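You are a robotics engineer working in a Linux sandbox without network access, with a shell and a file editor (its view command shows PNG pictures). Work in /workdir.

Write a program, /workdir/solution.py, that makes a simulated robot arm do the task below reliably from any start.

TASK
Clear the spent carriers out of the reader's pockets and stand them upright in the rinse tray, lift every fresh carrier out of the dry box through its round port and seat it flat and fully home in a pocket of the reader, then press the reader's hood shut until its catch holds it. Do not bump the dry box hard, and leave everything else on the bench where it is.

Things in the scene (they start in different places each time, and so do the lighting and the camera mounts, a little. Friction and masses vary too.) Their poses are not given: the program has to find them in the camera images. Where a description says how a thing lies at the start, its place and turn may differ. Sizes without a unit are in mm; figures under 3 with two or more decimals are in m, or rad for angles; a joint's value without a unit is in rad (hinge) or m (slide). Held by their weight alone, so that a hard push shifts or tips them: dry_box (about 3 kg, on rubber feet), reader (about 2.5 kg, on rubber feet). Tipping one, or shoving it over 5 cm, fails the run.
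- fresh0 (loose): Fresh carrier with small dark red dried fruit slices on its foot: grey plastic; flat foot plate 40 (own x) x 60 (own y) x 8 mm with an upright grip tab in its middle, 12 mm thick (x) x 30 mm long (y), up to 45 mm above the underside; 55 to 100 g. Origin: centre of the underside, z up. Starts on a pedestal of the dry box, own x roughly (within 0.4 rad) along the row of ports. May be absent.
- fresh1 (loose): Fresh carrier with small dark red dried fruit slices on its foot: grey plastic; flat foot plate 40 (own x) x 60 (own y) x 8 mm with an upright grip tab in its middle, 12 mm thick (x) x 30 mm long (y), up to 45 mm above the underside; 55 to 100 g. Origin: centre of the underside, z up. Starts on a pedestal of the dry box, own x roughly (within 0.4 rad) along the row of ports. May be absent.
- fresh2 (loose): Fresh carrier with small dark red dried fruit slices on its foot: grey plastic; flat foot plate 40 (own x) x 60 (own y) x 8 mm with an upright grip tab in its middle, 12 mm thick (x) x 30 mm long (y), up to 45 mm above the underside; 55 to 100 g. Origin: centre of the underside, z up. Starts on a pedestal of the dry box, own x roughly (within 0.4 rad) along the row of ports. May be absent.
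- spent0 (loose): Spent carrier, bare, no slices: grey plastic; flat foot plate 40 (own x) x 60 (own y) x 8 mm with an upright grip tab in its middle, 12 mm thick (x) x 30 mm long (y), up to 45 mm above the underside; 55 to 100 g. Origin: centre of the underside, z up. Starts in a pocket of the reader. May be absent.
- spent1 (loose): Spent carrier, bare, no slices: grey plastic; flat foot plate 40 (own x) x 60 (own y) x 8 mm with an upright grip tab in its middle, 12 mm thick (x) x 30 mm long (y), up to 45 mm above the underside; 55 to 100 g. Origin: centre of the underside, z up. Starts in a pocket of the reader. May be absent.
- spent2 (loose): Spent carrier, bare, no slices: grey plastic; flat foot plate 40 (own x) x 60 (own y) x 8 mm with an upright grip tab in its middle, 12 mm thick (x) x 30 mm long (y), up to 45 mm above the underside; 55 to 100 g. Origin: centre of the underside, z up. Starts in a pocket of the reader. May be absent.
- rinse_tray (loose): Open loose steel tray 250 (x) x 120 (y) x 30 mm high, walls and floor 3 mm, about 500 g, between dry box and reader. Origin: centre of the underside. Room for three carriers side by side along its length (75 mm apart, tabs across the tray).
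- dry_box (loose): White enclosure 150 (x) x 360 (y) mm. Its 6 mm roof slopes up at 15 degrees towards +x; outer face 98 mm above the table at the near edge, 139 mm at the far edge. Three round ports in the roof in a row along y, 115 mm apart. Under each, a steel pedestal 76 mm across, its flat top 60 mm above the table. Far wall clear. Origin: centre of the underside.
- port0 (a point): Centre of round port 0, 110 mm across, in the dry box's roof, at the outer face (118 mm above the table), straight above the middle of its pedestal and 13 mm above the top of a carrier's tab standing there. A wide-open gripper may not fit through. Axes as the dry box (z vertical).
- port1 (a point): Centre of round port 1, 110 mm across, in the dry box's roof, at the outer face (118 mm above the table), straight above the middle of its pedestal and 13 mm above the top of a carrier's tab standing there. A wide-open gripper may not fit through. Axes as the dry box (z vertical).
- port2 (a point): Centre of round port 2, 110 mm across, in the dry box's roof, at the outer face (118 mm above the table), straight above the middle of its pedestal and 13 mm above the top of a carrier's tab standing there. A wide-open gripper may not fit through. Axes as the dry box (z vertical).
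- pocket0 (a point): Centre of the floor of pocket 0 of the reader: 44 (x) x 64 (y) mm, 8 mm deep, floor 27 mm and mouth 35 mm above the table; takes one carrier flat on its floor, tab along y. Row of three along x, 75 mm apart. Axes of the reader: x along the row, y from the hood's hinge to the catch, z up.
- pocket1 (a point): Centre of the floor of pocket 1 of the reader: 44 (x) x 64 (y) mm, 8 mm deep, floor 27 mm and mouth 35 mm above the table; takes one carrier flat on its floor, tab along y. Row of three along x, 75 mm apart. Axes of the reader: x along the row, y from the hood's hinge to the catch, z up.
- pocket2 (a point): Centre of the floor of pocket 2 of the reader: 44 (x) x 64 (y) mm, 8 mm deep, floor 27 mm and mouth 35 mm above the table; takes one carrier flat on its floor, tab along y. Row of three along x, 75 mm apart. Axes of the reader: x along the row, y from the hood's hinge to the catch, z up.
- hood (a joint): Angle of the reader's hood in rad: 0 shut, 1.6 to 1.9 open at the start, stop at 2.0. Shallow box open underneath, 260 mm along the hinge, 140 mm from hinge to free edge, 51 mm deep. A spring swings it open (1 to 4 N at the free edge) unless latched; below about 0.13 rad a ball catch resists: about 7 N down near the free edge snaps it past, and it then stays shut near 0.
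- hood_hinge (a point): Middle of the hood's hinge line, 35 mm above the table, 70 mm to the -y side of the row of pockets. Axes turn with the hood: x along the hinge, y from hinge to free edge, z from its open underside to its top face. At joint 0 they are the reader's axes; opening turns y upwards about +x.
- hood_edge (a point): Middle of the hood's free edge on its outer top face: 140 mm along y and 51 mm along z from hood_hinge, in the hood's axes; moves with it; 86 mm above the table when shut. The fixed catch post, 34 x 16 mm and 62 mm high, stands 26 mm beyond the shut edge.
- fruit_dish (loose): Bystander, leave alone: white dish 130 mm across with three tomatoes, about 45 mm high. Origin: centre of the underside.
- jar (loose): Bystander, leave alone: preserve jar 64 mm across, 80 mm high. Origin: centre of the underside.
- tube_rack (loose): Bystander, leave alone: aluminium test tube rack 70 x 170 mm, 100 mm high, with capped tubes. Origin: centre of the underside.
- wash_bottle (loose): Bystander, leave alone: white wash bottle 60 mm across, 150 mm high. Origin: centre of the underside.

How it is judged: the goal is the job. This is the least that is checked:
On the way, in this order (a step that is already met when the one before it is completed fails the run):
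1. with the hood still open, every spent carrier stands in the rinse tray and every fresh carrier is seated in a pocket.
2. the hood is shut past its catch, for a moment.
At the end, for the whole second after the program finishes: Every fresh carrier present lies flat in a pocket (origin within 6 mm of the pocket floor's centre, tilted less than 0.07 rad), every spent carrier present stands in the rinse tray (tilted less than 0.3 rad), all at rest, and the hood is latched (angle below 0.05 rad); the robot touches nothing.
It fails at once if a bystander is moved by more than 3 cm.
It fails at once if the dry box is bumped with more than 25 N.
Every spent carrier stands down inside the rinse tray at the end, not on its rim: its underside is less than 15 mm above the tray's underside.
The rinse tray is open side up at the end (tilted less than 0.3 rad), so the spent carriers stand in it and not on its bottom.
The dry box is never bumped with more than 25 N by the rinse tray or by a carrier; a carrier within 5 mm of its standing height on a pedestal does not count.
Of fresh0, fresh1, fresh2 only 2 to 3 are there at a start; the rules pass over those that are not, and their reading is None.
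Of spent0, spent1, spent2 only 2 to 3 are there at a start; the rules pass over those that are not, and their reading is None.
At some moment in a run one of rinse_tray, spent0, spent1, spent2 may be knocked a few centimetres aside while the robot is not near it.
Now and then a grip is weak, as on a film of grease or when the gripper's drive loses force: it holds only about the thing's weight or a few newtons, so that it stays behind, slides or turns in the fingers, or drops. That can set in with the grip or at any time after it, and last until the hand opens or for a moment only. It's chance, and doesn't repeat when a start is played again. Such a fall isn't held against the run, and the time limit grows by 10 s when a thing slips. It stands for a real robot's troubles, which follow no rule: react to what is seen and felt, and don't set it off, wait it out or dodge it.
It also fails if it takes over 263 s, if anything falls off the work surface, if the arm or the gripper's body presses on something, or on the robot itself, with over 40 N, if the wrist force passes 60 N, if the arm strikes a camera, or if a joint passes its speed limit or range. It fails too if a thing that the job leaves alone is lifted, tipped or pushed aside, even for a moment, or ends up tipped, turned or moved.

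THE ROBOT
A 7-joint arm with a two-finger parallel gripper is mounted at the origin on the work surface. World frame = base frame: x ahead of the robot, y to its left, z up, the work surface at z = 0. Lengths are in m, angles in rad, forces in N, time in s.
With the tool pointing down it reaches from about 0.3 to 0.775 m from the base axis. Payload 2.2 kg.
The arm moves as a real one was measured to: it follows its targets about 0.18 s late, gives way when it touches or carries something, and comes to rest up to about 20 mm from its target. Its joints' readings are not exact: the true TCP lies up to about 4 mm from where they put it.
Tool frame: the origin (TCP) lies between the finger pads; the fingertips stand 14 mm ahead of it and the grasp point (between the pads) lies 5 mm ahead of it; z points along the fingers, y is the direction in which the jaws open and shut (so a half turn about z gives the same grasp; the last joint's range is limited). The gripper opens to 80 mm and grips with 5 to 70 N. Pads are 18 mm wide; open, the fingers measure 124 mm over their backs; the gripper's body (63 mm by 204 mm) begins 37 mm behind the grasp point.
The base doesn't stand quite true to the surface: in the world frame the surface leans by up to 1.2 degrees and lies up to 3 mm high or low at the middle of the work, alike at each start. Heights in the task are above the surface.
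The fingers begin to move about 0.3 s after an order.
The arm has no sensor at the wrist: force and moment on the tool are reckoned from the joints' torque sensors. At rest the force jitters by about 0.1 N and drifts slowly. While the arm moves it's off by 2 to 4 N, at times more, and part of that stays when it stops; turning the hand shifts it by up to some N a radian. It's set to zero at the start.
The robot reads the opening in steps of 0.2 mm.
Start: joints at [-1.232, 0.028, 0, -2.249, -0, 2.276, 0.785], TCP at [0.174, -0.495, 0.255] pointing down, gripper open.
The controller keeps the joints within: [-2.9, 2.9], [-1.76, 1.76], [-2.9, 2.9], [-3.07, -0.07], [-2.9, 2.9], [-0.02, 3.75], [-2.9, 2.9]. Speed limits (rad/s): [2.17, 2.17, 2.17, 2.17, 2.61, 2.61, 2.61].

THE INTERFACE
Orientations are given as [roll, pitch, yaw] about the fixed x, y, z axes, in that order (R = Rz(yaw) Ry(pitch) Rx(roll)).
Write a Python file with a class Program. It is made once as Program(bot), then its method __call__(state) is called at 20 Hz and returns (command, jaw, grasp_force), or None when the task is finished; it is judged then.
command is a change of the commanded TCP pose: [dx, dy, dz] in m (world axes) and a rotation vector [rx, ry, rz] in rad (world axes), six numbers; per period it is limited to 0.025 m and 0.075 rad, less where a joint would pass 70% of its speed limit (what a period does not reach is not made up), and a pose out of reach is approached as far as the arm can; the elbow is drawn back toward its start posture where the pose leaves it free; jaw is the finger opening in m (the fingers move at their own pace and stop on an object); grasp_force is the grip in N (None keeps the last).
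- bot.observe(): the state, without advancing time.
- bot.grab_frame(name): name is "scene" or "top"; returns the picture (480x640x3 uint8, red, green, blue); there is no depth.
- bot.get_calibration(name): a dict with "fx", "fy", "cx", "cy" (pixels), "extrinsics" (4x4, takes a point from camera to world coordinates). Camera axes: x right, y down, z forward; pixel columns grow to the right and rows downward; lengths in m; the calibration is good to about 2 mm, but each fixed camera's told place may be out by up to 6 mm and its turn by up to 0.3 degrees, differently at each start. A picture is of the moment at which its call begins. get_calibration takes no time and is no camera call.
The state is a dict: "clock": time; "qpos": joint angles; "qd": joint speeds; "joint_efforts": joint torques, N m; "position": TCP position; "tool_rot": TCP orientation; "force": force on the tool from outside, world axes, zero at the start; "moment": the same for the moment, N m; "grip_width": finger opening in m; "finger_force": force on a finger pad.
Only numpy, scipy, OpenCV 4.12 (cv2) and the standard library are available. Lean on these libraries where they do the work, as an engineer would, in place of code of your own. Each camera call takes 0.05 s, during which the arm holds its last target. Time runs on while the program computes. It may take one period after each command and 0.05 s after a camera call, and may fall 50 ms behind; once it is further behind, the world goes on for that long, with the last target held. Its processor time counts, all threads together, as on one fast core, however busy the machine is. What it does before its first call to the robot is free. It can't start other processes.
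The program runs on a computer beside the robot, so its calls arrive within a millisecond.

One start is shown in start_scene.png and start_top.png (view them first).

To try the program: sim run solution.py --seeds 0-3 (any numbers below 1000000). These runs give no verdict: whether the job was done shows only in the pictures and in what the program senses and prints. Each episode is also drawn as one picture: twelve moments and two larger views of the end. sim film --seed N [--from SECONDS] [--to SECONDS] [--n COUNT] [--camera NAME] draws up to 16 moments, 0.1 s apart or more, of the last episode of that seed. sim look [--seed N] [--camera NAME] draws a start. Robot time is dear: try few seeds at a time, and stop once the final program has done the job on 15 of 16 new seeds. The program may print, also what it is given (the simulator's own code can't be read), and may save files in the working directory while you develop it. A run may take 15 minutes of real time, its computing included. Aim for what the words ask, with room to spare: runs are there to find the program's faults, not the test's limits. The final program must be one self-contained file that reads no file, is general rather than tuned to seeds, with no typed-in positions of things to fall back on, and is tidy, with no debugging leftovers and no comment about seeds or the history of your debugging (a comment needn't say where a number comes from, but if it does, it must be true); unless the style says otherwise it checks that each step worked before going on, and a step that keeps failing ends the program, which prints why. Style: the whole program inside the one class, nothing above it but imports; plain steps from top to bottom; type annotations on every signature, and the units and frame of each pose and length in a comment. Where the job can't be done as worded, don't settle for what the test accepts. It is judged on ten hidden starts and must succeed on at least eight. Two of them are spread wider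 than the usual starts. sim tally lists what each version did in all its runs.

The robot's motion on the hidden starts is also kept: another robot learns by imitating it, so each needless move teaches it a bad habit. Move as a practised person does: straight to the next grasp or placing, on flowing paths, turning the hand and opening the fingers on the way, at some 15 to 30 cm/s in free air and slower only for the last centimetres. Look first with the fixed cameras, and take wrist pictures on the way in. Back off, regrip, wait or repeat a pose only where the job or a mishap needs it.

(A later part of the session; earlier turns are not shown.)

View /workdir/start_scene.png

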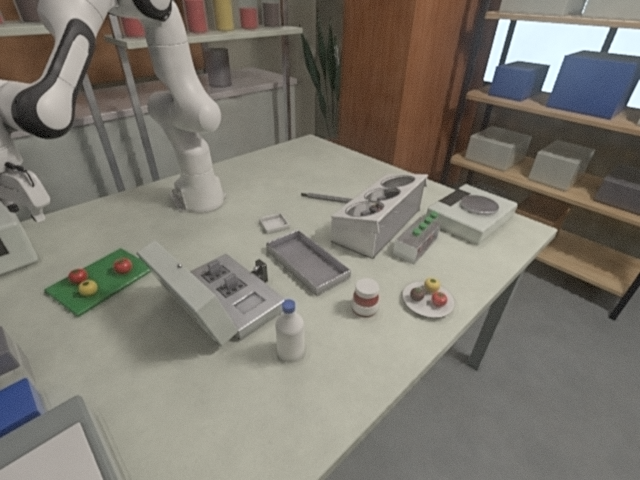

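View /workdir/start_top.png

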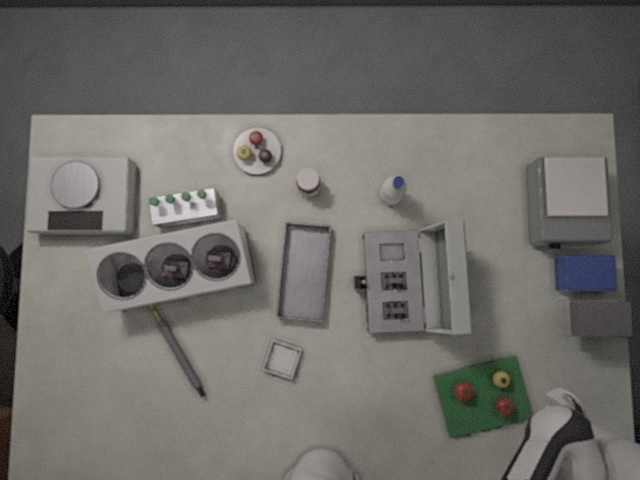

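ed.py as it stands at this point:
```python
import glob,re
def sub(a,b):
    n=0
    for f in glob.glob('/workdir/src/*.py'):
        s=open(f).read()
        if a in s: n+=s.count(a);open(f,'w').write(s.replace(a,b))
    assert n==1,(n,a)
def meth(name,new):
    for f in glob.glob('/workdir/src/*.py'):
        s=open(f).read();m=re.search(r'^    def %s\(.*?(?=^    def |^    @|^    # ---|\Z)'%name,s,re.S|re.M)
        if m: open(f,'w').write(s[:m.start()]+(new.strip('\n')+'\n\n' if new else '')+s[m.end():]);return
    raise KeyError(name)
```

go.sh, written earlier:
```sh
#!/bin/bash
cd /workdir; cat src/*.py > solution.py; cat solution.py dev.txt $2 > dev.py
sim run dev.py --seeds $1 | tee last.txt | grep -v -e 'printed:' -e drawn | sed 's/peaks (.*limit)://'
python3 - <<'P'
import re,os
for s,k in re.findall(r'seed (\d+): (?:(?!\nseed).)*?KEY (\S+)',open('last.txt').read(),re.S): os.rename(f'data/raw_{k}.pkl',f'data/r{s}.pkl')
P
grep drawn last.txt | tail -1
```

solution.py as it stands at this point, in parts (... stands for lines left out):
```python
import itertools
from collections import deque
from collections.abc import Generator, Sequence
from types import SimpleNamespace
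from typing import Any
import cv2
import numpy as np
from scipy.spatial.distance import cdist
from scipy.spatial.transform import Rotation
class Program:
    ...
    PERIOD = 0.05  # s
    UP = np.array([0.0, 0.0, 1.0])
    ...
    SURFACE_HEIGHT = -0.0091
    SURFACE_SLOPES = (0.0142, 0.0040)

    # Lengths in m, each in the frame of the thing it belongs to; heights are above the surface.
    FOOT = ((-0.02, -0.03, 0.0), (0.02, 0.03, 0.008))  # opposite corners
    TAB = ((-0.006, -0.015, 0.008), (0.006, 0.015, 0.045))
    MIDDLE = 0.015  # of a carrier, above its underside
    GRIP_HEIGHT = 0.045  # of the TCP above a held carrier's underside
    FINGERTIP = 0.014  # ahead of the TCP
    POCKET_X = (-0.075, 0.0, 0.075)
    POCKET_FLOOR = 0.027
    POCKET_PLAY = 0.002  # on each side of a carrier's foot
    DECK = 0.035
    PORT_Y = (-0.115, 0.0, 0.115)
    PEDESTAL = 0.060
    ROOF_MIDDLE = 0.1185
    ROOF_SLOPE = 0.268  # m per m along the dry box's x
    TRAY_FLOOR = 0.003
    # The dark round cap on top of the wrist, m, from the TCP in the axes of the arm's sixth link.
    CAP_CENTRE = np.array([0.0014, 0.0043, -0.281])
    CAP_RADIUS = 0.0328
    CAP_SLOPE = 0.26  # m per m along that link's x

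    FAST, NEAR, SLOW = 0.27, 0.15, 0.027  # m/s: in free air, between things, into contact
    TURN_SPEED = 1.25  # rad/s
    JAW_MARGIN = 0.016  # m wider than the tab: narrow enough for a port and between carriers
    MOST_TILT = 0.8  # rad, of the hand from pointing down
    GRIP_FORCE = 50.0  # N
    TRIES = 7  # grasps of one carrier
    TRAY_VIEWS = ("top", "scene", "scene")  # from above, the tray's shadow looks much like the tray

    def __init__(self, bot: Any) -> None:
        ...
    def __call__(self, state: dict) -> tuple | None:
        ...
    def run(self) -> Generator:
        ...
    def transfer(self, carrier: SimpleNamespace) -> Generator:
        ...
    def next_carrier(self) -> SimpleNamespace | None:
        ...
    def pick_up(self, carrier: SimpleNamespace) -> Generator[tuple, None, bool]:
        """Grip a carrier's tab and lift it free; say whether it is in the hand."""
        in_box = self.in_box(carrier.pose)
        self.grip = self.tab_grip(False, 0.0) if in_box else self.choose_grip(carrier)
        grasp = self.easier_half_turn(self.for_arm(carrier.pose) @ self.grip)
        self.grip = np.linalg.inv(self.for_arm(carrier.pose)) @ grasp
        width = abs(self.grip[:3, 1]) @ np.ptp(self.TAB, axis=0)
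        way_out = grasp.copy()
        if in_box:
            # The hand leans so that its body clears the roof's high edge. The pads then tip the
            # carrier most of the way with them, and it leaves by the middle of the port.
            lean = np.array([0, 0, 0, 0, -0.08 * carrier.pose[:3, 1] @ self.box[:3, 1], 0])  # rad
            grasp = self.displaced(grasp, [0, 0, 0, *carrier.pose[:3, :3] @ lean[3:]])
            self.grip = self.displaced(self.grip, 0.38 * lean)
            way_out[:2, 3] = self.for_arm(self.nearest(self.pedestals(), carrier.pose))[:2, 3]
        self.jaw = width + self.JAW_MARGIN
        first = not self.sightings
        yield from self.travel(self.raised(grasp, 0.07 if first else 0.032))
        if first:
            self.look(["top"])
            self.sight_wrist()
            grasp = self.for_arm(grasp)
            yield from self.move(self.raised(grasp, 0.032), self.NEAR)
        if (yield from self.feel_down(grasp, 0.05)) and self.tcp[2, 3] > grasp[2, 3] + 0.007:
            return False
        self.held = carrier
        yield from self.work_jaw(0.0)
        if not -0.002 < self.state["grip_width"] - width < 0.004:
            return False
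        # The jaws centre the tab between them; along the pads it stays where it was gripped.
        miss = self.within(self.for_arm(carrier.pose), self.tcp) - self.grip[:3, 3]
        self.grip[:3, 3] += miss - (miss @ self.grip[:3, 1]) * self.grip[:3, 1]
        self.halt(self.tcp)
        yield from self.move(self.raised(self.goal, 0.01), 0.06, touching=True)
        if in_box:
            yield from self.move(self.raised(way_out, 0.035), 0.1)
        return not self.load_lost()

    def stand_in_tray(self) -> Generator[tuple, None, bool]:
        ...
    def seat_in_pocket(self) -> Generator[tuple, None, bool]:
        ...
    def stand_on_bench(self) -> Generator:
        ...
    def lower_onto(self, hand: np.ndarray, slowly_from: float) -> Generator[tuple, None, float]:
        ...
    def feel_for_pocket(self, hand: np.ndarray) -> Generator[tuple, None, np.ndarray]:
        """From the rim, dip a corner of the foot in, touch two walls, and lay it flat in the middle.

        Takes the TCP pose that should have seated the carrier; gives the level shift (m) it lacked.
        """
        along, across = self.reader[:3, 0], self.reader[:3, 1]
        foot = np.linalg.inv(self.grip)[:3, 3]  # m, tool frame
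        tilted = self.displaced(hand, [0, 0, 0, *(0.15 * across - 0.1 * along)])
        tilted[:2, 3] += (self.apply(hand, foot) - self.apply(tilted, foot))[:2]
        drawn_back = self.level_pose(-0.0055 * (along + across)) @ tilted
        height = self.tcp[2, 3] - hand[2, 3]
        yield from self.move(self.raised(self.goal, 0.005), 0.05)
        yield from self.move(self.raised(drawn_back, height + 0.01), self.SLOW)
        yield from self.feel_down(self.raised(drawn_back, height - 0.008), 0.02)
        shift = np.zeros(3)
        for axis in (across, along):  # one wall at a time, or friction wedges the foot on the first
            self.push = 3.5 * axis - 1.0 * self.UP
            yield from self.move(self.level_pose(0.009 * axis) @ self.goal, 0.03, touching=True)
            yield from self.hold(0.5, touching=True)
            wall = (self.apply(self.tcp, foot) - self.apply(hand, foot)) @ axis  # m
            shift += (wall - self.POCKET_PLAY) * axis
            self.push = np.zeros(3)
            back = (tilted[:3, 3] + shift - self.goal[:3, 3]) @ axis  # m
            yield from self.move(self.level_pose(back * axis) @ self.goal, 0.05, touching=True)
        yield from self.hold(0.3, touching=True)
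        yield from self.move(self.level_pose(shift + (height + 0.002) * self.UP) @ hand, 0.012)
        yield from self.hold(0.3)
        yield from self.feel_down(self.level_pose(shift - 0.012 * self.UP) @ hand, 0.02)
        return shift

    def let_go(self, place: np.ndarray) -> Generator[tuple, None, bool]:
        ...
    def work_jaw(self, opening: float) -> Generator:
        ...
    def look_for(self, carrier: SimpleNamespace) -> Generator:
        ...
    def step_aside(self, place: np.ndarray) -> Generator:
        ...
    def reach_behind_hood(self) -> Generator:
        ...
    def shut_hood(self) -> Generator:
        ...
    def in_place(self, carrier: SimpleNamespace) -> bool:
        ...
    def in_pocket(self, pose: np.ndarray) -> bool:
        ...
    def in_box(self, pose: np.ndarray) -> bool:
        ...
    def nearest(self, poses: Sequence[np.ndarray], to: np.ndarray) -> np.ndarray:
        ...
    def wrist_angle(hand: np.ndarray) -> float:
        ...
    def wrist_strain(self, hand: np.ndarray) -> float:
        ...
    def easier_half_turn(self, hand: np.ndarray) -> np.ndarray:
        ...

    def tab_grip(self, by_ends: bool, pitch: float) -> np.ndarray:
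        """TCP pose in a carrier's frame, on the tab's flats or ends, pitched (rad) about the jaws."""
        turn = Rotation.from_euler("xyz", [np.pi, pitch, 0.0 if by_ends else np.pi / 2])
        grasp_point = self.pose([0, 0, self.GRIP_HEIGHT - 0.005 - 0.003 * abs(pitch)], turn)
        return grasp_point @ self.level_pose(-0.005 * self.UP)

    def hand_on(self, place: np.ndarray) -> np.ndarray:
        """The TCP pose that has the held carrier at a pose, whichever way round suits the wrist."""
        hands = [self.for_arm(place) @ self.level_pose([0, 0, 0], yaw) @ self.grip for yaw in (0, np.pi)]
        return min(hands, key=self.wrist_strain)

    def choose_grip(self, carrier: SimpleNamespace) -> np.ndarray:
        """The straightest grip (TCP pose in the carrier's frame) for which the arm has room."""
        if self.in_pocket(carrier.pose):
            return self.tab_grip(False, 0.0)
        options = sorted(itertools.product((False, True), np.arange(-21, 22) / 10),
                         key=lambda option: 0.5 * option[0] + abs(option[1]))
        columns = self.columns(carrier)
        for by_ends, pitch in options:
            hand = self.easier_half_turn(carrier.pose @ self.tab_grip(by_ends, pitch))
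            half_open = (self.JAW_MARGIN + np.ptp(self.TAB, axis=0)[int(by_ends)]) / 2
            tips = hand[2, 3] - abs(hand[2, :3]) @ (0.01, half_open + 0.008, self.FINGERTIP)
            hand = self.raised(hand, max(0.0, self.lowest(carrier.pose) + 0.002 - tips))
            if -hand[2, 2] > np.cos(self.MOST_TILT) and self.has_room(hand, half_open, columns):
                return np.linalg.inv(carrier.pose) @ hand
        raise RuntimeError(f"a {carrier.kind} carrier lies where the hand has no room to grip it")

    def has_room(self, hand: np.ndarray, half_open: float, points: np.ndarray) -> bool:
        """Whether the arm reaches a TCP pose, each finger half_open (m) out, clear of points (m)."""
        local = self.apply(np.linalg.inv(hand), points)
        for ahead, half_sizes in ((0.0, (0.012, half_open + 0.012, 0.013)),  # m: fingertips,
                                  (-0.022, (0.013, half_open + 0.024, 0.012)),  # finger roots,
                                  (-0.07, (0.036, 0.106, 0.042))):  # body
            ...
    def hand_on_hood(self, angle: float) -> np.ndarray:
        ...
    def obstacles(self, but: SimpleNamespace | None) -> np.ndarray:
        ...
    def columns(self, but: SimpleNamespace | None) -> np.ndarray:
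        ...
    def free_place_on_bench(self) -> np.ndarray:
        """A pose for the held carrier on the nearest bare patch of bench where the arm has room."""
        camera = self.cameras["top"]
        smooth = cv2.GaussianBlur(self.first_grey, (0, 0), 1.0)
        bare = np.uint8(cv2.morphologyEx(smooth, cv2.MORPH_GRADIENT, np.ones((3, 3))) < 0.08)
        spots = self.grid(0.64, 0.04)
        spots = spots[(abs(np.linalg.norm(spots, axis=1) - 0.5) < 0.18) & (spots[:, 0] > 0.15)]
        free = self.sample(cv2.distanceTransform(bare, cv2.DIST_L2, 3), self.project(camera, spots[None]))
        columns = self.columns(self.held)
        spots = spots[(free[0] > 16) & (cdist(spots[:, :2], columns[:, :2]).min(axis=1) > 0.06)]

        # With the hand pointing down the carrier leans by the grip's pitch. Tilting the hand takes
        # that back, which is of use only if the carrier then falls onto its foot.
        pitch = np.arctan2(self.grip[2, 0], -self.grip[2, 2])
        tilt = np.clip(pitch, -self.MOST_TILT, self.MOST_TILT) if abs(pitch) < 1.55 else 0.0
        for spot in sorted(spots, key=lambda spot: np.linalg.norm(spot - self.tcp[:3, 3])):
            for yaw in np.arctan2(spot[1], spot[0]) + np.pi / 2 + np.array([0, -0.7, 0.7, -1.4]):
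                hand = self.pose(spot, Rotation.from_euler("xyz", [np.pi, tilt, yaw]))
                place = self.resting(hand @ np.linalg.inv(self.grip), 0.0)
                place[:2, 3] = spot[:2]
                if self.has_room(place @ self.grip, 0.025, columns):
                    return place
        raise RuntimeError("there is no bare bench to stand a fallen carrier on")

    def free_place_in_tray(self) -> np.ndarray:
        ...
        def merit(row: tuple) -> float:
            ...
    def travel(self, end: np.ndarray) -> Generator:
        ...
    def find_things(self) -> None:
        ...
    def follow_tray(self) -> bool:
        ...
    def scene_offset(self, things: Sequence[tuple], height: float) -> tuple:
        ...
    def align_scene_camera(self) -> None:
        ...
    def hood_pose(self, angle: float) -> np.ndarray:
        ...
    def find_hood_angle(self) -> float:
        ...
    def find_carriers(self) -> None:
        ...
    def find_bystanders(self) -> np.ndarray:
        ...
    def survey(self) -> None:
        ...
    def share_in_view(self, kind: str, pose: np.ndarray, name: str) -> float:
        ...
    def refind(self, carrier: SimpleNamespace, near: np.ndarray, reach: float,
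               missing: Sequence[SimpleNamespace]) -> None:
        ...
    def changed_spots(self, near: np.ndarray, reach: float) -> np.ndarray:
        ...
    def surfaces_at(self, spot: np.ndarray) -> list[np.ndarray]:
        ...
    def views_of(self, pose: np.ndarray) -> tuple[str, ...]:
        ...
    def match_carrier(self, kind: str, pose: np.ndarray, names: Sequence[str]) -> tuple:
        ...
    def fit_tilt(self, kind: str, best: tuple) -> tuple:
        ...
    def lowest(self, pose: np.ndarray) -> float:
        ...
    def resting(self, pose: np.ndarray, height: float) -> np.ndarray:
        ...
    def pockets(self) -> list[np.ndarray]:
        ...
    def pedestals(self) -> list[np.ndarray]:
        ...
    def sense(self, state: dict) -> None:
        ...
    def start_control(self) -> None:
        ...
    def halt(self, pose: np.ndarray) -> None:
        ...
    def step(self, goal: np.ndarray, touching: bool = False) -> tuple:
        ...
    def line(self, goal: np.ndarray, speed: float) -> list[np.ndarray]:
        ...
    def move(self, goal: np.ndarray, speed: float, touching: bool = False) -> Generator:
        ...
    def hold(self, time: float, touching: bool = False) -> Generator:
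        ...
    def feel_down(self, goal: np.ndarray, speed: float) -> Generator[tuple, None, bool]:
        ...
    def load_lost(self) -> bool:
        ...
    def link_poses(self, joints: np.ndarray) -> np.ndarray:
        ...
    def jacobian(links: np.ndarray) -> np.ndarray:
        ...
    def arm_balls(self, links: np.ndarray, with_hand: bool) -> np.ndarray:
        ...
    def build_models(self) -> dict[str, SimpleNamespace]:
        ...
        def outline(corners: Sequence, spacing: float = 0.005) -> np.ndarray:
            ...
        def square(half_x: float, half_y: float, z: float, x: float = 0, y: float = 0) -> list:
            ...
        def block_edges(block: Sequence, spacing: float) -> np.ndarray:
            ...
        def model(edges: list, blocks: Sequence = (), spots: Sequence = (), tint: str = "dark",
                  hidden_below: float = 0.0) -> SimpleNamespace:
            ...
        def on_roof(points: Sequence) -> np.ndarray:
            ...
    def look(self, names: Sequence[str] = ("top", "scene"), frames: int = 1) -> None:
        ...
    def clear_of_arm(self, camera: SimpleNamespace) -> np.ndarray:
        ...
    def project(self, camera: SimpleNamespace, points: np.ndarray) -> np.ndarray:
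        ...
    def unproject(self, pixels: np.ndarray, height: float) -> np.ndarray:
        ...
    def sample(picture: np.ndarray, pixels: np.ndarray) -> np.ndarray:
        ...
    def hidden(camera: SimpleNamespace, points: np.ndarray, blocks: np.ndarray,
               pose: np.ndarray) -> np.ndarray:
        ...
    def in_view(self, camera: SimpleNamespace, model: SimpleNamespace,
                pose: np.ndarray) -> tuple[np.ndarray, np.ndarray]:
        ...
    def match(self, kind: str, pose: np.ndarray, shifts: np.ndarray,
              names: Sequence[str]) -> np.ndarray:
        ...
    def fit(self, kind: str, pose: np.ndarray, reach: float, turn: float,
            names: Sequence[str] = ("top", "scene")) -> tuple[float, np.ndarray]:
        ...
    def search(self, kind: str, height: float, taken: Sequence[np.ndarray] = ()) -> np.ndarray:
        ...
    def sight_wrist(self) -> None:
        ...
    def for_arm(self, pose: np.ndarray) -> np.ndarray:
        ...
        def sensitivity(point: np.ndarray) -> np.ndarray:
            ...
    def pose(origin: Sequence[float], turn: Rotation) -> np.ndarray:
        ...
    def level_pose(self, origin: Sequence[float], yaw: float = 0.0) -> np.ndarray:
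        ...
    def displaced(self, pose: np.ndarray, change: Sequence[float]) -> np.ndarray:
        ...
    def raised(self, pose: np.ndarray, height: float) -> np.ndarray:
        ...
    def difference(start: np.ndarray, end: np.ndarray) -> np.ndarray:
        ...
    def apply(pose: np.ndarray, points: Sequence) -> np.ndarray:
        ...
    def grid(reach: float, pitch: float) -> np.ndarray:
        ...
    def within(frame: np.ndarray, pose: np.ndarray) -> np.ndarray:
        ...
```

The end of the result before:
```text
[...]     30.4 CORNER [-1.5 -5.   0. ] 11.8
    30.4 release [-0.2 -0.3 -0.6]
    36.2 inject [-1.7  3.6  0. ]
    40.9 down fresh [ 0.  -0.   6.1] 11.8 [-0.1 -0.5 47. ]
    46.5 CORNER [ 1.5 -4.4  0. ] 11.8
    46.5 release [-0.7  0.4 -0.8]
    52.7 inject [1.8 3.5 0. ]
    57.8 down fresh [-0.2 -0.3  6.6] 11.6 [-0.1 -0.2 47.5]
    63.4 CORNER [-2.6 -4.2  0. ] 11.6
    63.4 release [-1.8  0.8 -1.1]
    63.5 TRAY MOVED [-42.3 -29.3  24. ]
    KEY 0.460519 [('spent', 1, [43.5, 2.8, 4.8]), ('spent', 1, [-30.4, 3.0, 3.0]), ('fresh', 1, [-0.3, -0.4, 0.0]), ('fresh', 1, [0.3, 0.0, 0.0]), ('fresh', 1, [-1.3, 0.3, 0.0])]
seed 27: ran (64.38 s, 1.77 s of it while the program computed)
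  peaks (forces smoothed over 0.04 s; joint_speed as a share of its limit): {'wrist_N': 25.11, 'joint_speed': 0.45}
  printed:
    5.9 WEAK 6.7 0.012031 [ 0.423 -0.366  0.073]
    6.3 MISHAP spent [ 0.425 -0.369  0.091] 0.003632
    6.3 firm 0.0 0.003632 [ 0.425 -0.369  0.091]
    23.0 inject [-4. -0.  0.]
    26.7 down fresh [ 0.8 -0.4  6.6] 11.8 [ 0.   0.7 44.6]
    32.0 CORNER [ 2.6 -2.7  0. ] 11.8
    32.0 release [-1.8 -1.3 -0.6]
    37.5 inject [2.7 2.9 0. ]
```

```bash
cd /workdir && python3 - <<'P'
from ed import *
sub("    POCKET_PLAY = 0.002  # on each side of a carrier's foot\n","    WALL_GAP = 0.0012  # to back off from a pocket's wall once it is felt\n")
sub("self.POCKET_PLAY","self.WALL_GAP")
sub("TURN_SPEED = 1.25","TURN_SPEED = 1.2")
P
cat > drop.txt <<'E'

Dev=Program
class Program(Dev):
    rng=np.random.default_rng();when=1e9;n=0
    def lower_onto(s,*a):
        if s.held.tries==1 and s.n<2 and s.rng.random()<.45: s.when=s.state['clock']+s.rng.uniform(0,1.6);s.n+=1;s.P('DROP at',round(s.when,1),s.held.kind)
        return (yield from super().lower_onto(*a))
    def __call__(s,st):
        r=super().__call__(st)
        if r and 0<st['clock']-s.when<.35: r=(r[0],.0135,r[2])
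        return r
E
./go.sh 33-36 drop.txt
```

```text
seed 33: ran (75.2 s, 2.8 s of it while the program computed)
   {'wrist_N': 28.4, 'joint_speed': 0.53}
    6.1 DROP at 6.6 spent
    7.0 WEAK 0.0 0.012712 [ 0.391 -0.179  0.123]
    7.4 MISHAP spent [ 0.391 -0.069  0.112] 0.0029509999999999996
    7.4 firm 0.0 0.0029509999999999996 [ 0.391 -0.069  0.112]
    7.9 aside
    9.6 REFIND 4 spent 4.27->3.66 [ 395.3 -150.5   -0. ] up [0. 0. 1.] [ 12.7 115.5 -27. ] [[2.93, 0.0, 0.0], [1.16, 0.0, 27.0]]
    9.6 GRIP spent [ 395.3 -150.5   -0. ] [0. 0. 1.] jaw [ 1. -0.  0.] pitch 0.00
    19.8 WEAK 16.9 0.011803999999999999 [ 0.46  -0.262  0.073]
    20.2 MISHAP spent [ 0.463 -0.261  0.092] 0.0056749999999999995
    20.2 firm 0.0 0.0056749999999999995 [ 0.463 -0.261  0.092]
    29.7 DROP at 30.3 spent
    30.7 WEAK 0.0 0.012712 [ 0.514 -0.124  0.123]
    31.1 MISHAP spent [ 0.492 -0.005  0.118] 0.0029509999999999996
    31.1 firm 0.0 0.0029509999999999996 [ 0.492 -0.005  0.118]
    31.6 aside
    33.7 REFIND 13 spent 4.06->4.52 [514.9 -96.2  -0. ] up [0. 0. 1.] [-17.8 155.6 -27. ] [[3.36, 0.0, 0.0], [1.17, 0.0, 35.0]]
    33.7 GRIP spent [514.9 -96.2  -0. ] [0. 0. 1.] jaw [ 1. -0.  0.] pitch 0.00
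    46.1 WEAK 5.1 0.012031 [0.437 0.105 0.179]
    46.1 firm 50.1 0.011576999999999999 [0.437 0.091 0.177]
    48.5 down fresh [ 0.4  1.  10.1] 11.6 [-0.1 -1.  47. ]
    54.0 CORNER [1.  1.4 0. ] 11.6
    54.0 release [0.8 1.9 4.2]
    54.6 MISHAP fresh [ 0.461 -0.26   0.078] 0.02724
    54.6 aside
    56.6 TRAY MOVED [-33.6  16.7   4. ]
    66.7 down fresh [ 0.5  0.5 -1.8] 11.8 [-0.1  0.2 47.1]
    KEY 0.455180 [('spent', 2, [-72.4, -2.3, 3.0]), ('spent', 2, [-2.8, -2.3, 3.0]), ('spent', 2, [68.7, -1.1, 3.0]), ('fresh', 1, [-0.4, -1.0, 0.0]), ('fresh', 1, [0.7, 0.6, 0.0])]
seed 34: ran (130.44 s, 15.39 s of it while the program computed)
   {'wrist_N': 9.27, 'joint_speed': 0.64}
    6.2 DROP at 6.4 spent
    6.8 WEAK 0.0 0.012712 [ 0.418 -0.314  0.115]
    7.3 MISHAP spent [ 0.409 -0.19   0.125] 0.0029509999999999996
    7.3 firm 0.0 0.0029509999999999996 [ 0.409 -0.19   0.125]
    7.8 aside
    9.4 REFIND 4 spent 3.60->3.48 [ 418.3 -302.2   35. ] up [0. 0. 1.] [ 3.9 30.1  8. ] [[2.64, 0.0, 35.0], [2.31, 0.0, 27.0]]
    9.4 GRIP spent [ 418.3 -302.2   35. ] [0. 0. 1.] jaw [ 1. -0.  0.] pitch 0.00
    32.0 down fresh [-0.1  0.2 -0.8] 11.8 [-0.1 -2.4 47.1]
    37.7 DROP at 38.7 fresh
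    39.1 WEAK 0.0 0.012938999999999999 [0.554 0.167 0.185]
    39.6 MISHAP fresh [0.534 0.051 0.182] 0.0029509999999999996
    39.6 firm 0.0 0.0029509999999999996 [0.534 0.051 0.182]
    40.1 aside
    41.9 REFIND 12 fresh 3.43->2.32 [432.5  81.2  23.5] up [-0.922 -0.047 -0.385] [-129.6 -264.3  -36.5] [[2.48, 1.97, 23.0], [1.39, 0.1, 3.0], [1.39, 1.95, 93.0], [1.3, 1.95, 137.0], [1.19, 1.99, 145.0], [1.13, 1.96, 91.0]]
    41.9 GRIP fresh [432.5  81.2  23.5] [-0.922 -0.047 -0.385] jaw [-0. -1.  0.] pitch 1.20
    48.2 MISHAP fresh [0.421 0.117 0.069] 0.002724
    48.7 aside
    51.4 REFIND 15 fresh 2.32->2.32 [430.7  99.   23.6] up [-0.932 -0.074 -0.355] [-1.8 17.8  0.1] [[2.52, 1.93, 24.0], [2.51, 1.93, 24.0], [1.3, 1.96, 135.0], [1.31, 2.07, 35.0], [1.26, 0.07, 2.0], [1.13, 1.94, 31.0]]
    51.4 GRIP fresh [430.7  99.   23.6] [-0.932 -0.074 -0.355] jaw [-0. -1.  0.] pitch 1.20
    62.3 down fresh [2.  0.2 2.8] 29.3 [-11.4  -0.5  35. ]
    62.9 MISHAP fresh [0.39  0.24  0.024] 0.045173
    62.9 aside
    66.3 REFIND 19 fresh inf->2.36 [398.3 199.1  23.6] up [-0.933 -0.076 -0.352] [-1.7 -0.9 -0.6] [[2.62, 1.93, 24.0], [2.62, 1.93, 24.0], [1.34, 0.0, 0.0], [1.39, 0.0, 60.0], [1.29, 1.96, 136.0], [1.44, 1.94, 93.0]]
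    66.3 GRIP fresh [398.3 199.1  23.6] [-0.933 -0.076 -0.352] jaw [-0. -1.  0.] pitch 1.20
    77.3 down fresh [1.7 0.5 2.8] 29.3 [-11.9  -0.5  34.3]
    78.0 MISHAP fresh [0.387 0.279 0.025] 0.045173
    78.0 aside
    81.4 REFIND 23 fresh inf->2.37 [400.1 239.2  23.6] up [-0.929 -0.075 -0.361] [ 0.1 -0.8 -0.6] [[2.59, 1.94, 24.0], [2.58, 1.94, 24.0], [1.57, 0.0, 0.0], [1.42, 0.0, 60.0], [1.26, 0.0, 0.0], [1.28, 1.96, 135.0]]
    81.4 GRIP fresh [400.1 239.2  23.6] [-0.929 -0.075 -0.361] jaw [-0. -1. -0.] pitch 1.20
    92.4 down fresh [1.7 0.6 2.4] 29.3 [-12.5  -0.5  34.4]
    93.0 MISHAP fresh [0.385 0.318 0.025] 0.044946
    93.0 aside
    96.5 REFIND 27 fresh inf->2.39 [399.  279.5  23.6] up [-0.929 -0.075 -0.362] [-1.  -0.5 -0.6] [[2.5, 1.94, 24.0], [2.45, 1.96, 25.0], [1.58, 0.0, 0.0], [1.32, 0.0, 0.0], [1.32, 1.94, 137.0], [1.43, 1.95, 93.0]]
    96.5 GRIP fresh [399.  279.5  23.6] [-0.929 -0.075 -0.362] jaw [-0. -1. -0.] pitch 1.20
    107.6 down fresh [1.5 0.6 2.1] 29.1 [-13.1  -0.5  34.3]
    108.2 MISHAP fresh [0.341 0.357 0.025] 0.044946
    108.2 aside
    111.7 REFIND 31 fresh inf->2.35 [361.4 320.2  23.3] up [-0.926  0.063 -0.373] [ 1.4  0.2 -0.9] [[2.14, 1.95, 23.0], [2.13, 1.93, 24.0], [1.53, 2.13, 37.0], [1.45, 2.0, 33.0], [1.35, 0.0, 60.0], [1.24, 0.0, 0.0]]
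    111.7 GRIP fresh [361.4 320.2  23.3] [-0.926  0.063 -0.373] jaw [-0. -1. -0.] pitch 1.20
    123.0 down fresh [2.  0.4 0.6] 29.1 [-14.    0.5  33.6]
    123.6 MISHAP fresh [0.34  0.355 0.025] 0.044946
    123.6 aside
    127.1 REFIND 35 fresh inf->2.39 [361.  318.9  23.7] up [-0.919  0.041 -0.392] [ 1.  -1.1 -0.5] [[2.12, 1.97, 24.0], [2.06, 2.0, 25.0], [1.43, 2.01, 33.0], [1.44, 1.95, 32.0], [1.37, 0.0, 60.0], [1.25, 0.0, 0.0]]
    Stopped: a fresh carrier is not in place after 7 tries
    KEY 0.434711 [('spent', 1, [44.5, -0.8, 3.0]), ('spent', 2, [-31.1, -1.1, 5.4]), ('fresh', 8, [-30.3, 651.6, -3.3]), ('fresh', 1, [0.5, -0.8, 0.0])]
seed 35: ran (50.22 s, 5.97 s of it while the program computed)
   {'wrist_N': 6.0, 'joint_speed': 0.7}
    6.0 DROP at 6.9 spent
    6.2 WEAK 7.9 0.012031 [ 0.368 -0.337  0.076]
    6.3 firm 50.0 0.011576999999999999 [ 0.369 -0.337  0.079]
    7.2 WEAK 0.0 0.012712 [ 0.405 -0.263  0.135]
    7.7 MISHAP spent [ 0.437 -0.208  0.13 ] 0.0029509999999999996
    7.7 firm 0.0 0.0029509999999999996 [ 0.437 -0.208  0.13 ]
    8.2 aside
    10.3 REFIND 4 spent 3.35->2.76 [ 406.4 -246.4   53.3] up [0.058 0.575 0.816] [38.4 87.3 26.3] [[2.75, 0.62, 53.0], [2.19, 0.0, 35.0], [1.79, 1.98, 67.0], [1.71, 0.82, 51.0], [1.69, 2.07, 63.0], [1.63, 1.97, 59.0]]
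    10.3 GRIP spent [ 406.4 -246.4   53.3] [0.058 0.575 0.816] jaw [ 1. -0.  0.] pitch -0.00
    35.7 WEAK 12.2 0.011803999999999999 [ 0.47  -0.192  0.125]
    37.9 firm 50.0 0.011803999999999999 [0.514 0.001 0.046]
    42.4 DROP at 43.6 fresh
    44.0 WEAK 0.0 0.012938999999999999 [0.485 0.064 0.172]
    44.4 MISHAP fresh [ 0.449 -0.05   0.16 ] 0.0029509999999999996
    44.4 firm 0.0 0.0029509999999999996 [ 0.449 -0.05   0.16 ]
    44.9 aside
    46.5 REFIND 12 fresh 4.05->1.38 [476.1  29.5  24.2] up [-0.982  0.003 -0.188] [ -74.  -240.7  -35.8] [[1.92, 1.76, 24.0], [1.59, 2.28, 44.0], [1.79, 1.32, 27.0], [1.44, 0.54, 18.0], [1.4, 1.95, 149.0], [1.19, 0.14, 118.0]]
    Stopped: a fresh carrier lies where the hand has no room to grip it
    KEY 0.451265 [('spent', 1, [63.1, -2.4, 3.0]), ('spent', 1, [-6.0, -5.3, 3.0]), ('spent', 2, [-73.7, 1.6, 5.3]), ('fresh', 2, [11.0, 343.1, -2.8]), ('fresh', 0, [103.5, 688.7, 33.0]), ('fresh', 0, [113.3, 798.6, 33.0])]
seed 36: ran (57.57 s, 4.02 s of it while the program computed)
   {'wrist_N': 29.27, 'joint_speed': 0.67}
    6.0 DROP at 7.5 spent
    7.9 WEAK 0.0 0.012938999999999999 [ 0.428 -0.073  0.111]
    9.0 MISHAP spent [ 0.44  -0.04   0.062] 0.000454
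    9.0 firm 2.8 0.000454 [ 0.44  -0.04   0.062]
    9.5 aside
    12.0 REFIND 4 spent 3.79->2.81 [420.7 -71.    3. ] up [0. 0. 1.] [ 41.2 208.9 -24. ] [[2.52, 0.0, 3.0], [1.85, 1.92, 26.0], [1.55, 0.0, 0.0], [1.57, 1.93, 34.0], [1.73, 0.38, 15.0], [1.49, 0.0, 60.0]]
    18.5 DROP at 18.5 spent
    18.9 WEAK 0.0 0.012712 [ 0.46  -0.268  0.098]
    19.4 MISHAP spent [ 0.453 -0.198  0.127] 0.0029509999999999996
    19.4 firm 0.0 0.0029509999999999996 [ 0.453 -0.198  0.127]
    19.9 aside
    21.6 REFIND 7 spent 3.80->3.20 [ 452.3 -271.5   27. ] up [0. 0. 1.] [-2.3  0.4  0. ] [[2.49, 0.0, 27.0], [1.84, 0.0, 35.0]]
    29.0 down spent [ 1.6 -0.3 -3.3] 12.0 [ 0.   0.3 47.3]
    38.1 down fresh [-0.2  0.9 -0.9] 11.8 [-0.  -2.3 46.5]
    49.1 down fresh [-0.8  0.4 -1.2] 11.8 [-0.1  0.3 47. ]
    KEY 0.453368 [('spent', 2, [-5.2, -1.8, 3.0]), ('spent', 1, [-83.1, 16.4, 3.0]), ('fresh', 1, [-0.6, -2.2, 0.0]), ('fresh', 1, [-0.7, -0.3, 0.0])]
4 run
seed 36 drawn, picture: /workdir/pics/film_118_36.png
```

```bash
cd /workdir && sim film --seed 34 --from 69 --to 79 --n 12; sim film --seed 35 --from 43 --to 47 --n 4 --camera top
```

```text
picture: /workdir/pics/part_1_34.png
picture: /workdir/pics/part_2_35.png
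```

View /workdir/pics/part_1_34.png

View /workdir/pics/part_2_35.png

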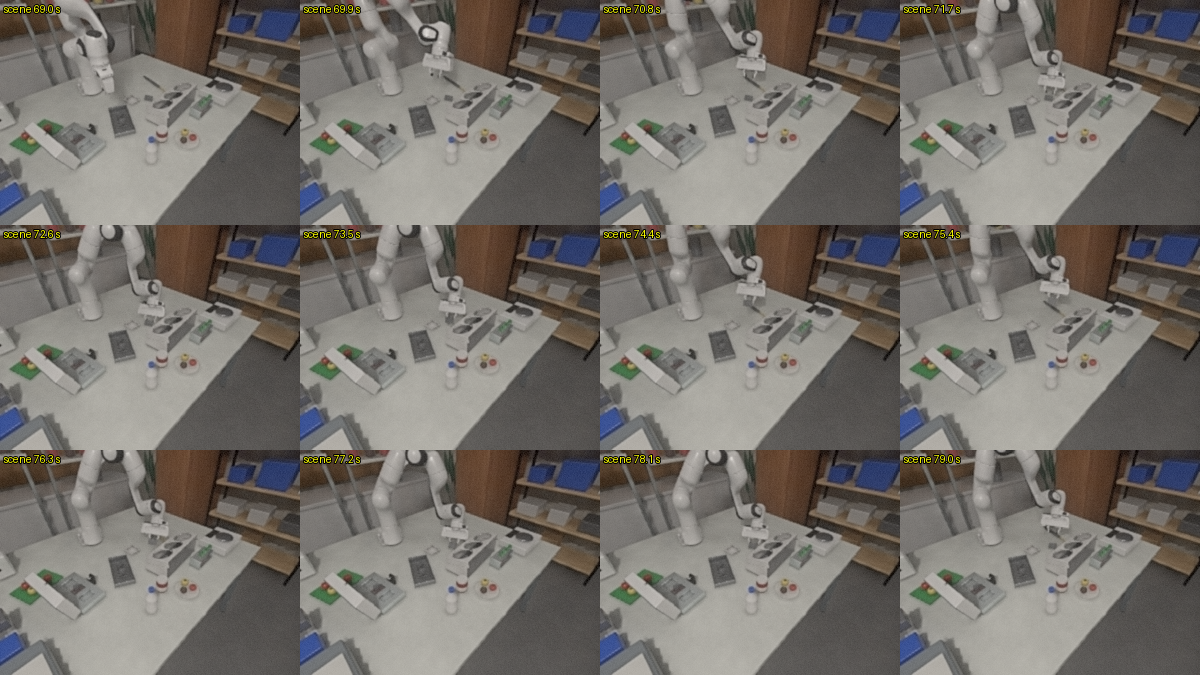

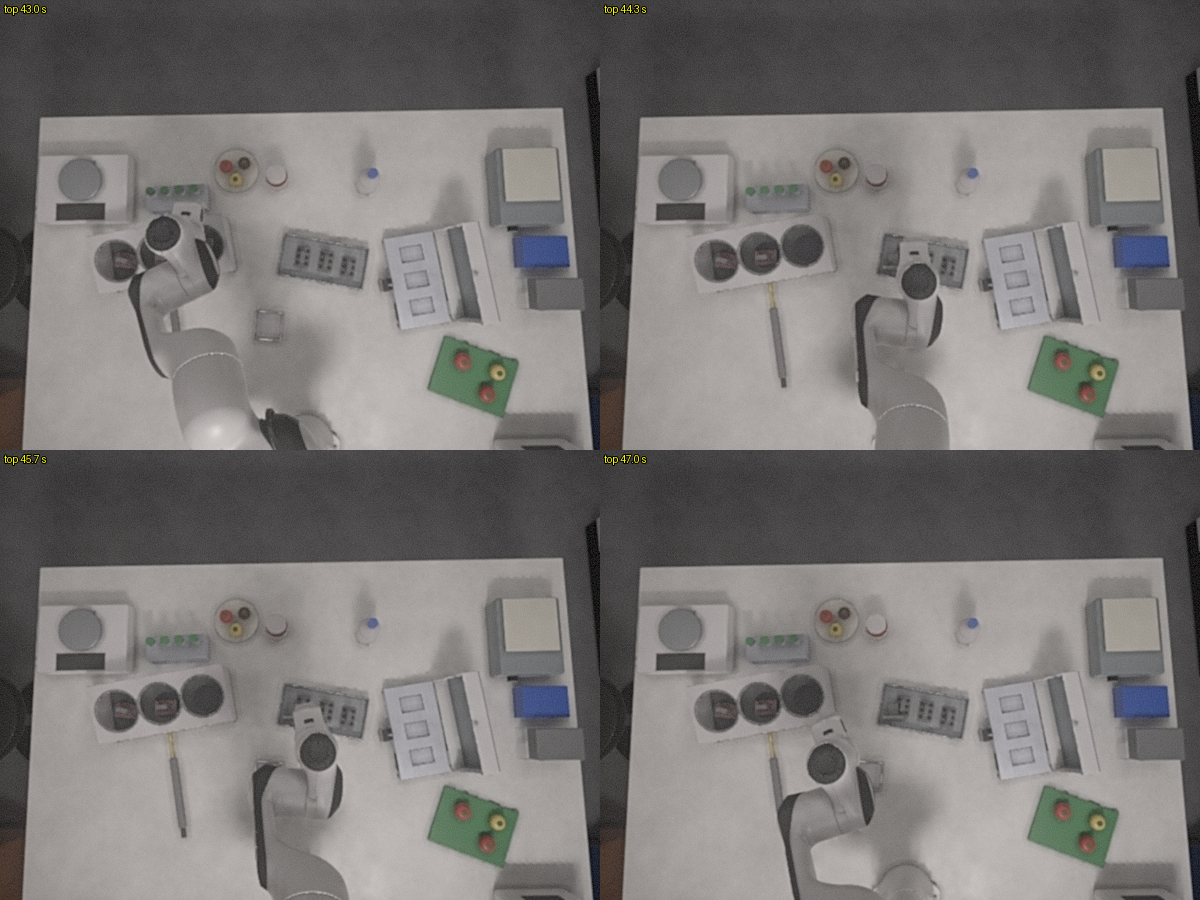

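```bash
cd /workdir && python3 - <<'P'
from ed import *
sub("    FINGERTIP = 0.014","    GRIP_WIDTHS = (0.012, 0.030, 0.008)  # jaws along a carrier's x or y (on the tab), or z (foot)\n    FINGERTIP = 0.014")
sub("width = abs(self.grip[:3, 1]) @ np.ptp(self.TAB, axis=0)","width = abs(self.grip[:3, 1]) @ self.GRIP_WIDTHS")
sub("""        pitch = np.arctan2(self.grip[2, 0], -self.grip[2, 2])
        tilt = np.clip(pitch, -self.MOST_TILT, self.MOST_TILT) if abs(pitch) < 1.55 else 0.0
""","""        pitch = np.arctan2(-self.grip[2, 0], -self.grip[2, 2])
        tilt = np.clip(pitch, -self.MOST_TILT, self.MOST_TILT) if -self.grip[2, 2] > 0.02 else 0.0
""")
sub('''    def hand_on(self''','''    def foot_grip(self, side: int) -> np.ndarray:
        """TCP pose in a carrier's frame, on the middle of one of the four edges of its foot."""
        turn = Rotation.from_euler("xz", [np.pi / 2, side * np.pi / 2])
        return self.pose(0.004 * self.UP - turn.apply(self.UP) * (0.021, 0.031, 0.0), turn)

    def hand_on(self''')
meth('choose_grip','''
    def choose_grip(self, carrier: SimpleNamespace) -> np.ndarray:
        """The straightest grip (TCP pose in the carrier's frame) for which the arm has room."""
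        if self.in_pocket(carrier.pose) or self.in_box(carrier.pose):
            return self.tab_grip(False, 0.0)
        on_tab = sorted(itertools.product((False, True), np.arange(-21, 22) / 10),
                        key=lambda option: 0.5 * option[0] + abs(option[1]))
        columns = self.columns(carrier)
        for grip in [*itertools.starmap(self.tab_grip, on_tab), *map(self.foot_grip, range(4))]:
            hand = self.easier_half_turn(carrier.pose @ grip)
            half_open = (abs(grip[:3, 1]) @ self.GRIP_WIDTHS + self.JAW_MARGIN) / 2
            tips = hand[2, 3] - abs(hand[2, :3]) @ (0.01, half_open + 0.008, self.FINGERTIP)
            hand = self.raised(hand, max(0.0, self.lowest(carrier.pose) + 0.002 - tips))
            if -hand[2, 2] > np.cos(self.MOST_TILT) and self.has_room(hand, half_open, columns):
                return np.linalg.inv(carrier.pose) @ hand
        raise RuntimeError(f"a {carrier.kind} carrier lies where the hand has no room to grip it")
''')
sub("self.grip = self.tab_grip(False, 0.0) if in_box else self.choose_grip(carrier)\n        grasp = self.easier_half_turn(self.for_arm(carrier.pose) @ self.grip)","grasp = self.easier_half_turn(self.for_arm(carrier.pose) @ self.choose_grip(carrier))")
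sub("Grip a carrier's tab and lift","Grip a carrier and lift")
P
sed -i 's/s.n<2 and s.rng.random()<.45/s.n<1 and s.held.kind=="fresh"/; s/uniform(0,1.6)/uniform(0,2.2)/' drop.txt
./go.sh 34-39 drop.txt
```

```text
seed 34: ran (29.39 s, 4.09 s of it while the program computed)
   {'wrist_N': 5.93, 'joint_speed': 0.47}
    16.5 GRIP fresh [593.3 231.   60. ] [0. 0. 1.] jaw [ 1. -0.  0.] pitch 0.00
    20.4 DROP at 21.9 fresh
    22.3 WEAK 0.0 0.012938999999999999 [ 0.493 -0.071  0.161]
    22.8 MISHAP fresh [ 0.458 -0.186  0.142] 0.0029509999999999996
    22.8 firm 0.0 0.0029509999999999996 [ 0.458 -0.186  0.142]
    23.3 aside
    25.1 REFIND 7 fresh 3.19->2.06 [ 498.7 -141.8   36.9] up [ 0.2    0.919 -0.338] [ -94.6 -372.8  -23.1] [[2.07, 1.92, 37.0], [1.3, 0.0, 3.0], [1.25, 1.96, 136.0], [1.39, 1.99, 29.0], [1.19, 2.0, 146.0], [1.19, 0.19, 118.0]]
    Stopped: a fresh carrier lies where the hand has no room to grip it
    KEY 0.434711 [('spent', 1, [43.8, -0.3, 3.0]), ('spent', 1, [-31.8, -0.3, 5.1]), ('fresh', 0, [172.6, 647.6, 33.0]), ('fresh', 2, [36.6, 175.4, 9.9])]
seed 35: ran (84.07 s, 1.97 s of it while the program computed)
   {'wrist_N': 8.89, 'joint_speed': 0.62}
    26.3 GRIP fresh [550.1 270.1  60. ] [0. 0. 1.] jaw [ 1. -0.  0.] pitch 0.00
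    30.1 DROP at 30.8 fresh
    31.2 WEAK 0.0 0.012938999999999999 [0.522 0.182 0.184]
    31.6 MISHAP fresh [0.485 0.064 0.174] 0.0029509999999999996
    31.6 firm 0.0 0.0029509999999999996 [0.485 0.064 0.174]
    32.1 aside
    33.8 REFIND 9 fresh 4.05->3.93 [521.4 145.2  -0. ] up [0. 0. 1.] [ -28.7 -124.9  -60. ] [[3.67, 0.0, 0.0], [1.46, 0.2, 120.0]]
    33.8 GRIP fresh [515.7 385.   60. ] [0. 0. 1.] jaw [ 1. -0.  0.] pitch 0.00
    42.3 down fresh [ 0.8  0.7 -1.2] 11.8 [-0.   0.2 46.1]
    42.9 GRIP fresh [521.4 145.2  -0. ] [0. 0. 1.] jaw [-0.  1. -0.] pitch 0.40
    52.9 down fresh [ 1.3  1.1 -0. ] 29.5 [ 1.5 -0.  44.2]
    53.6 MISHAP fresh [0.565 0.118 0.044] 0.045399999999999996
    53.6 aside
    57.1 REFIND 15 fresh inf->4.07 [563.6 121.3  -0. ] up [0. 0. 1.] [ 3.6  1.3 -0. ] [[3.82, 0.0, 0.0]]
    57.1 GRIP fresh [563.6 121.3  -0. ] [0. 0. 1.] jaw [-0.  1. -0.] pitch 0.00
    62.7 down fresh [ 0.8  0.1 -0. ] 29.5 [ 1.9  0.  46.2]
    63.4 MISHAP fresh [0.564 0.117 0.046] 0.045399999999999996
    63.4 GRIP fresh [561.7 117.6   0. ] [-0.  0.  1.] jaw [-0.  1. -0.] pitch 0.00
    67.8 down fresh [ 0.8 -0.3 -0. ] 29.5 [ 0.4 -0.  45.2]
    68.4 MISHAP fresh [0.564 0.118 0.045] 0.045173
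    68.4 GRIP fresh [562.4 122.7   0. ] [-0.  0.  1.] jaw [-0.  1. -0.] pitch 0.00
    72.3 down fresh [ 0.  -1.  -0.1] 29.5 [-0.3  0.  45.4]
    73.0 MISHAP fresh [0.563 0.118 0.045] 0.045399999999999996
    73.0 GRIP fresh [561.6 116.4   0. ] [-0.  0.  1.] jaw [-0.  1. -0.] pitch 0.00
    77.4 down fresh [ 0.7  0.3 -0.1] 29.5 [ 0.2 -0.  45.1]
    78.0 MISHAP fresh [0.564 0.118 0.045] 0.045173
    78.0 GRIP fresh [561.3 123.3   0. ] [-0.  0.  1.] jaw [-0.  1. -0.] pitch 0.00
    81.9 down fresh [-0.2 -0.4 -0.1] 29.5 [ 0.6  0.  45.3]
    82.6 MISHAP fresh [0.564 0.117 0.045] 0.045399999999999996
    Stopped: a fresh carrier is not in place after 7 tries
    KEY 0.451265 [('spent', 1, [68.3, -3.5, 3.0]), ('spent', 1, [-1.4, -2.9, 3.0]), ('spent', 1, [-73.3, -1.7, 3.0]), ('fresh', 8, [108.5, 417.6, -27.0]), ('fresh', 1, [0.2, -0.7, 0.0]), ('fresh', 0, [113.3, 798.6, 33.0])]
seed 36: ran (29.68 s, 3.28 s of it while the program computed)
   {'wrist_N': 7.69, 'joint_speed': 0.64}
    14.0 WEAK 13.3 0.011803999999999999 [ 0.456 -0.272  0.072]
    17.7 down spent [ 1.9  0.2 -4.2] 11.8 [ 0.  -0.2 45.3]
    17.7 firm 50.0 0.011803999999999999 [0.446 0.027 0.044]
    18.3 GRIP fresh [391.  353.3  60. ] [0. 0. 1.] jaw [ 1. -0.  0.] pitch 0.00
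    22.4 DROP at 22.9 fresh
    23.3 WEAK 0.0 0.012938999999999999 [0.402 0.307 0.196]
    23.8 MISHAP fresh [0.417 0.181 0.198] 0.0029509999999999996
    23.8 firm 0.0 0.0029509999999999996 [0.417 0.181 0.198]
    24.3 aside
    26.2 REFIND 7 fresh 4.71->2.63 [392.8 230.6  91.5] up [-0.032  0.943 -0.332] [   1.8 -122.7   31.5] [[1.87, 0.0, 112.0], [1.85, 0.0, 60.0], [1.95, 1.91, 92.0], [1.81, 1.93, 82.0], [1.61, 1.86, 35.0], [1.5, 0.6, 129.0]]
    Stopped: a fresh carrier lies where the hand has no room to grip it
    KEY 0.453368 [('spent', 1, [11.7, -1.7, 3.0]), ('spent', 1, [-54.0, 0.1, 3.0]), ('fresh', 0, [21.0, 744.5, 33.0]), ('fresh', 2, [-7.4, 505.7, 64.5])]
seed 37: ran (62.03 s, 2.13 s of it while the program computed)
   {'wrist_N': 27.39, 'joint_speed': 0.47}
    22.1 GRIP fresh [503.5  92.3  60. ] [0. 0. 1.] jaw [ 1. -0.  0.] pitch 0.00
    25.7 DROP at 27.6 fresh
    28.0 WEAK 0.0 0.012938999999999999 [ 0.455 -0.29   0.128]
    29.0 MISHAP fresh [ 0.45  -0.331  0.09 ] 0.000454
    29.0 firm 1.8 0.000454 [ 0.45  -0.331  0.09 ]
    29.5 aside
    31.4 REFIND 9 fresh 6.19->5.31 [ 459.9 -310.8   35. ] up [0. 0. 1.] [ -43.7 -403.   -25. ] [[3.76, 0.0, 35.0], [2.23, 0.0, 27.0]]
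    31.4 GRIP fresh [ 459.9 -310.8   35. ] [0. 0. 1.] jaw [ 1. -0.  0.] pitch 0.00
    36.9 down fresh [0.2 0.1 7.5] 11.6 [-0.   1.  46.6]
    41.9 CORNER [1.6 1.4 0. ] 11.6
    41.9 release [2.  2.  7.3]
    42.5 MISHAP fresh [ 0.451 -0.331  0.081] 0.027467
    42.5 aside
    44.7 GRIP fresh [620.5 300.4  60. ] [0. 0. 1.] jaw [ 1. -0.  0.] pitch 0.00
    53.5 down fresh [ 0.6  0.6 -0.9] 11.8 [-0.1  0.6 47.1]
    KEY 0.433466 [('spent', 1, [-71.2, -1.9, 3.0]), ('spent', 1, [0.4, -2.8, 3.0]), ('spent', 1, [70.4, -2.4, 3.0]), ('fresh', 2, [2.1, 0.2, 0.0]), ('fresh', 1, [1.0, 0.1, 0.0])]
seed 38: ran (74.58 s, 7.08 s of it while the program computed)
   {'wrist_N': 17.07, 'joint_speed': 0.4}
    22.2 GRIP fresh [517.7  57.6  60. ] [0. 0. 1.] jaw [ 1. -0.  0.] pitch 0.00
    25.8 DROP at 28.0 fresh
    28.3 WEAK 0.0 0.012938999999999999 [ 0.448 -0.337  0.098]
    29.0 MISHAP fresh [ 0.449 -0.335  0.086] 0.000454
    29.0 firm 3.1 0.000454 [ 0.449 -0.335  0.086]
    29.5 aside
    31.4 REFIND 9 fresh 4.27->1.78 [ 502.4 -251.4   66.9] up [-0.062  0.931 -0.359] [ -15.2 -309.     6.9] [[1.4, 1.93, 25.0], [1.34, 1.93, 82.0], [1.3, 0.83, 42.0], [1.65, 1.94, 67.0], [1.17, 0.0, 60.0], [1.17, 0.6, 130.0]]
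    31.4 GRIP fresh [505.7 168.3  60. ] [0. 0. 1.] jaw [ 1. -0.  0.] pitch 0.00
    40.1 down fresh [-1.8 -0.6 43.7] 11.6 [-0.1 -1.4 47.1]
    45.1 CORNER [9.3 5.4 0. ] 11.6
    45.1 release [10.2  5.5 44.3]
    45.8 MISHAP fresh [ 0.457 -0.328  0.118] 0.027467
    45.8 aside
    47.7 GRIP fresh [ 502.4 -251.4   66.9] [-0.062  0.931 -0.359] jaw [0. 0. 1.] pitch -2.75
    51.4 WEAK 0.0 0.003405 [ 0.509 -0.247  0.096]
    51.5 MISHAP fresh [ 0.509 -0.247  0.096] 0.000454
    51.5 firm 0.0 0.000454 [ 0.509 -0.247  0.096]
    52.0 aside
    55.0 REFIND 16 fresh 1.78->2.37 [ 479.  -303.5   56.5] up [-0.853  0.105 -0.511] [-23.4 -52.1 -10.4] [[2.32, 2.11, 57.0], [1.92, 2.02, 60.0], [1.69, 0.0, 35.0], [1.77, 1.9, 67.0], [1.61, 0.0, 27.0], [1.85, 1.82, 60.0]]
    55.0 GRIP fresh [502.4 287.8  60. ] [0. 0. 1.] jaw [ 1. -0.  0.] pitch 0.00
    64.8 down fresh [ 3.1  1.3 19.9] 11.8 [-0.1 -0.5 47.2]
    70.1 CORNER [8.7 5.  0. ] 11.8
    70.1 release [10.8  5.9 15.4]
    70.7 MISHAP fresh [ 0.528 -0.305  0.089] 0.027467
    70.7 aside
    72.9 REFIND 20 fresh inf->2.91 [ 531.4 -296.8   40.4] up [-0.19   0.059  0.98 ] [ 9.1  9.5 13.4] [[3.1, 0.2, 40.0], [2.9, 0.27, 35.0]]
    Stopped: a fresh carrier lies where the hand has no room to grip it
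    KEY 0.433548 [('spent', 1, [72.7, 0.3, 3.0]), ('spent', 1, [-68.7, -0.7, 3.0]), ('spent', 1, [1.3, 0.6, 3.0]), ('fresh', 1, [0.8, -1.0, 0.0]), ('fresh', 3, [34.4, 15.2, 29.5]), ('fresh', 1, [11.5, 6.5, 13.4])]
seed 39: ran (42.55 s, 4.05 s of it while the program computed)
   {'wrist_N': 9.94, 'joint_speed': 0.68}
    5.7 WEAK 14.7 0.011803999999999999 [ 0.415 -0.34   0.073]
    6.2 MISHAP spent [ 0.416 -0.339  0.092] 0.002724
    6.2 firm 0.0 0.002724 [ 0.416 -0.339  0.092]
    6.7 aside
    8.5 REFIND 4 spent 4.51->4.50 [ 417.6 -335.5   27. ] up [0. 0. 1.] [ 0.7 -0.   0. ] [[3.37, 0.0, 27.0], [2.45, 0.0, 35.0]]
    29.0 GRIP fresh [546.  147.4  60. ] [0. 0. 1.] jaw [ 1. -0.  0.] pitch 0.00
    32.6 DROP at 33.7 fresh
    34.0 WEAK 0.0 0.012938999999999999 [ 0.529 -0.029  0.176]
    34.5 MISHAP fresh [ 0.511 -0.143  0.158] 0.0029509999999999996
    34.5 firm 0.0 0.0029509999999999996 [ 0.511 -0.143  0.158]
    35.0 aside
    36.8 REFIND 12 fresh 6.17->1.93 [562.  131.7  83.6] up [-0.923 -0.075 -0.377] [ 16.  -15.7  23.6] [[1.41, 1.96, 84.0], [1.35, 1.92, 93.0], [1.21, 0.0, 60.0], [1.21, 0.0, 110.0], [1.25, 1.94, 134.0], [1.15, 1.93, 49.0]]
    36.8 GRIP fresh [562.  131.7  83.6] [-0.923 -0.075 -0.377] jaw [ 1. -0.  0.] pitch 0.00
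    Stopped: the arm has run into something
    KEY 0.440501 [('spent', 2, [-69.4, -4.7, 3.0]), ('spent', 1, [3.5, -4.1, 3.0]), ('spent', 1, [77.0, -1.9, 3.0]), ('fresh', 2, [-81.8, 481.5, 56.6]), ('fresh', 0, [-156.0, 603.9, 33.0])]
6 run
seed 39 drawn, picture: /workdir/pics/film_124_39.png
```

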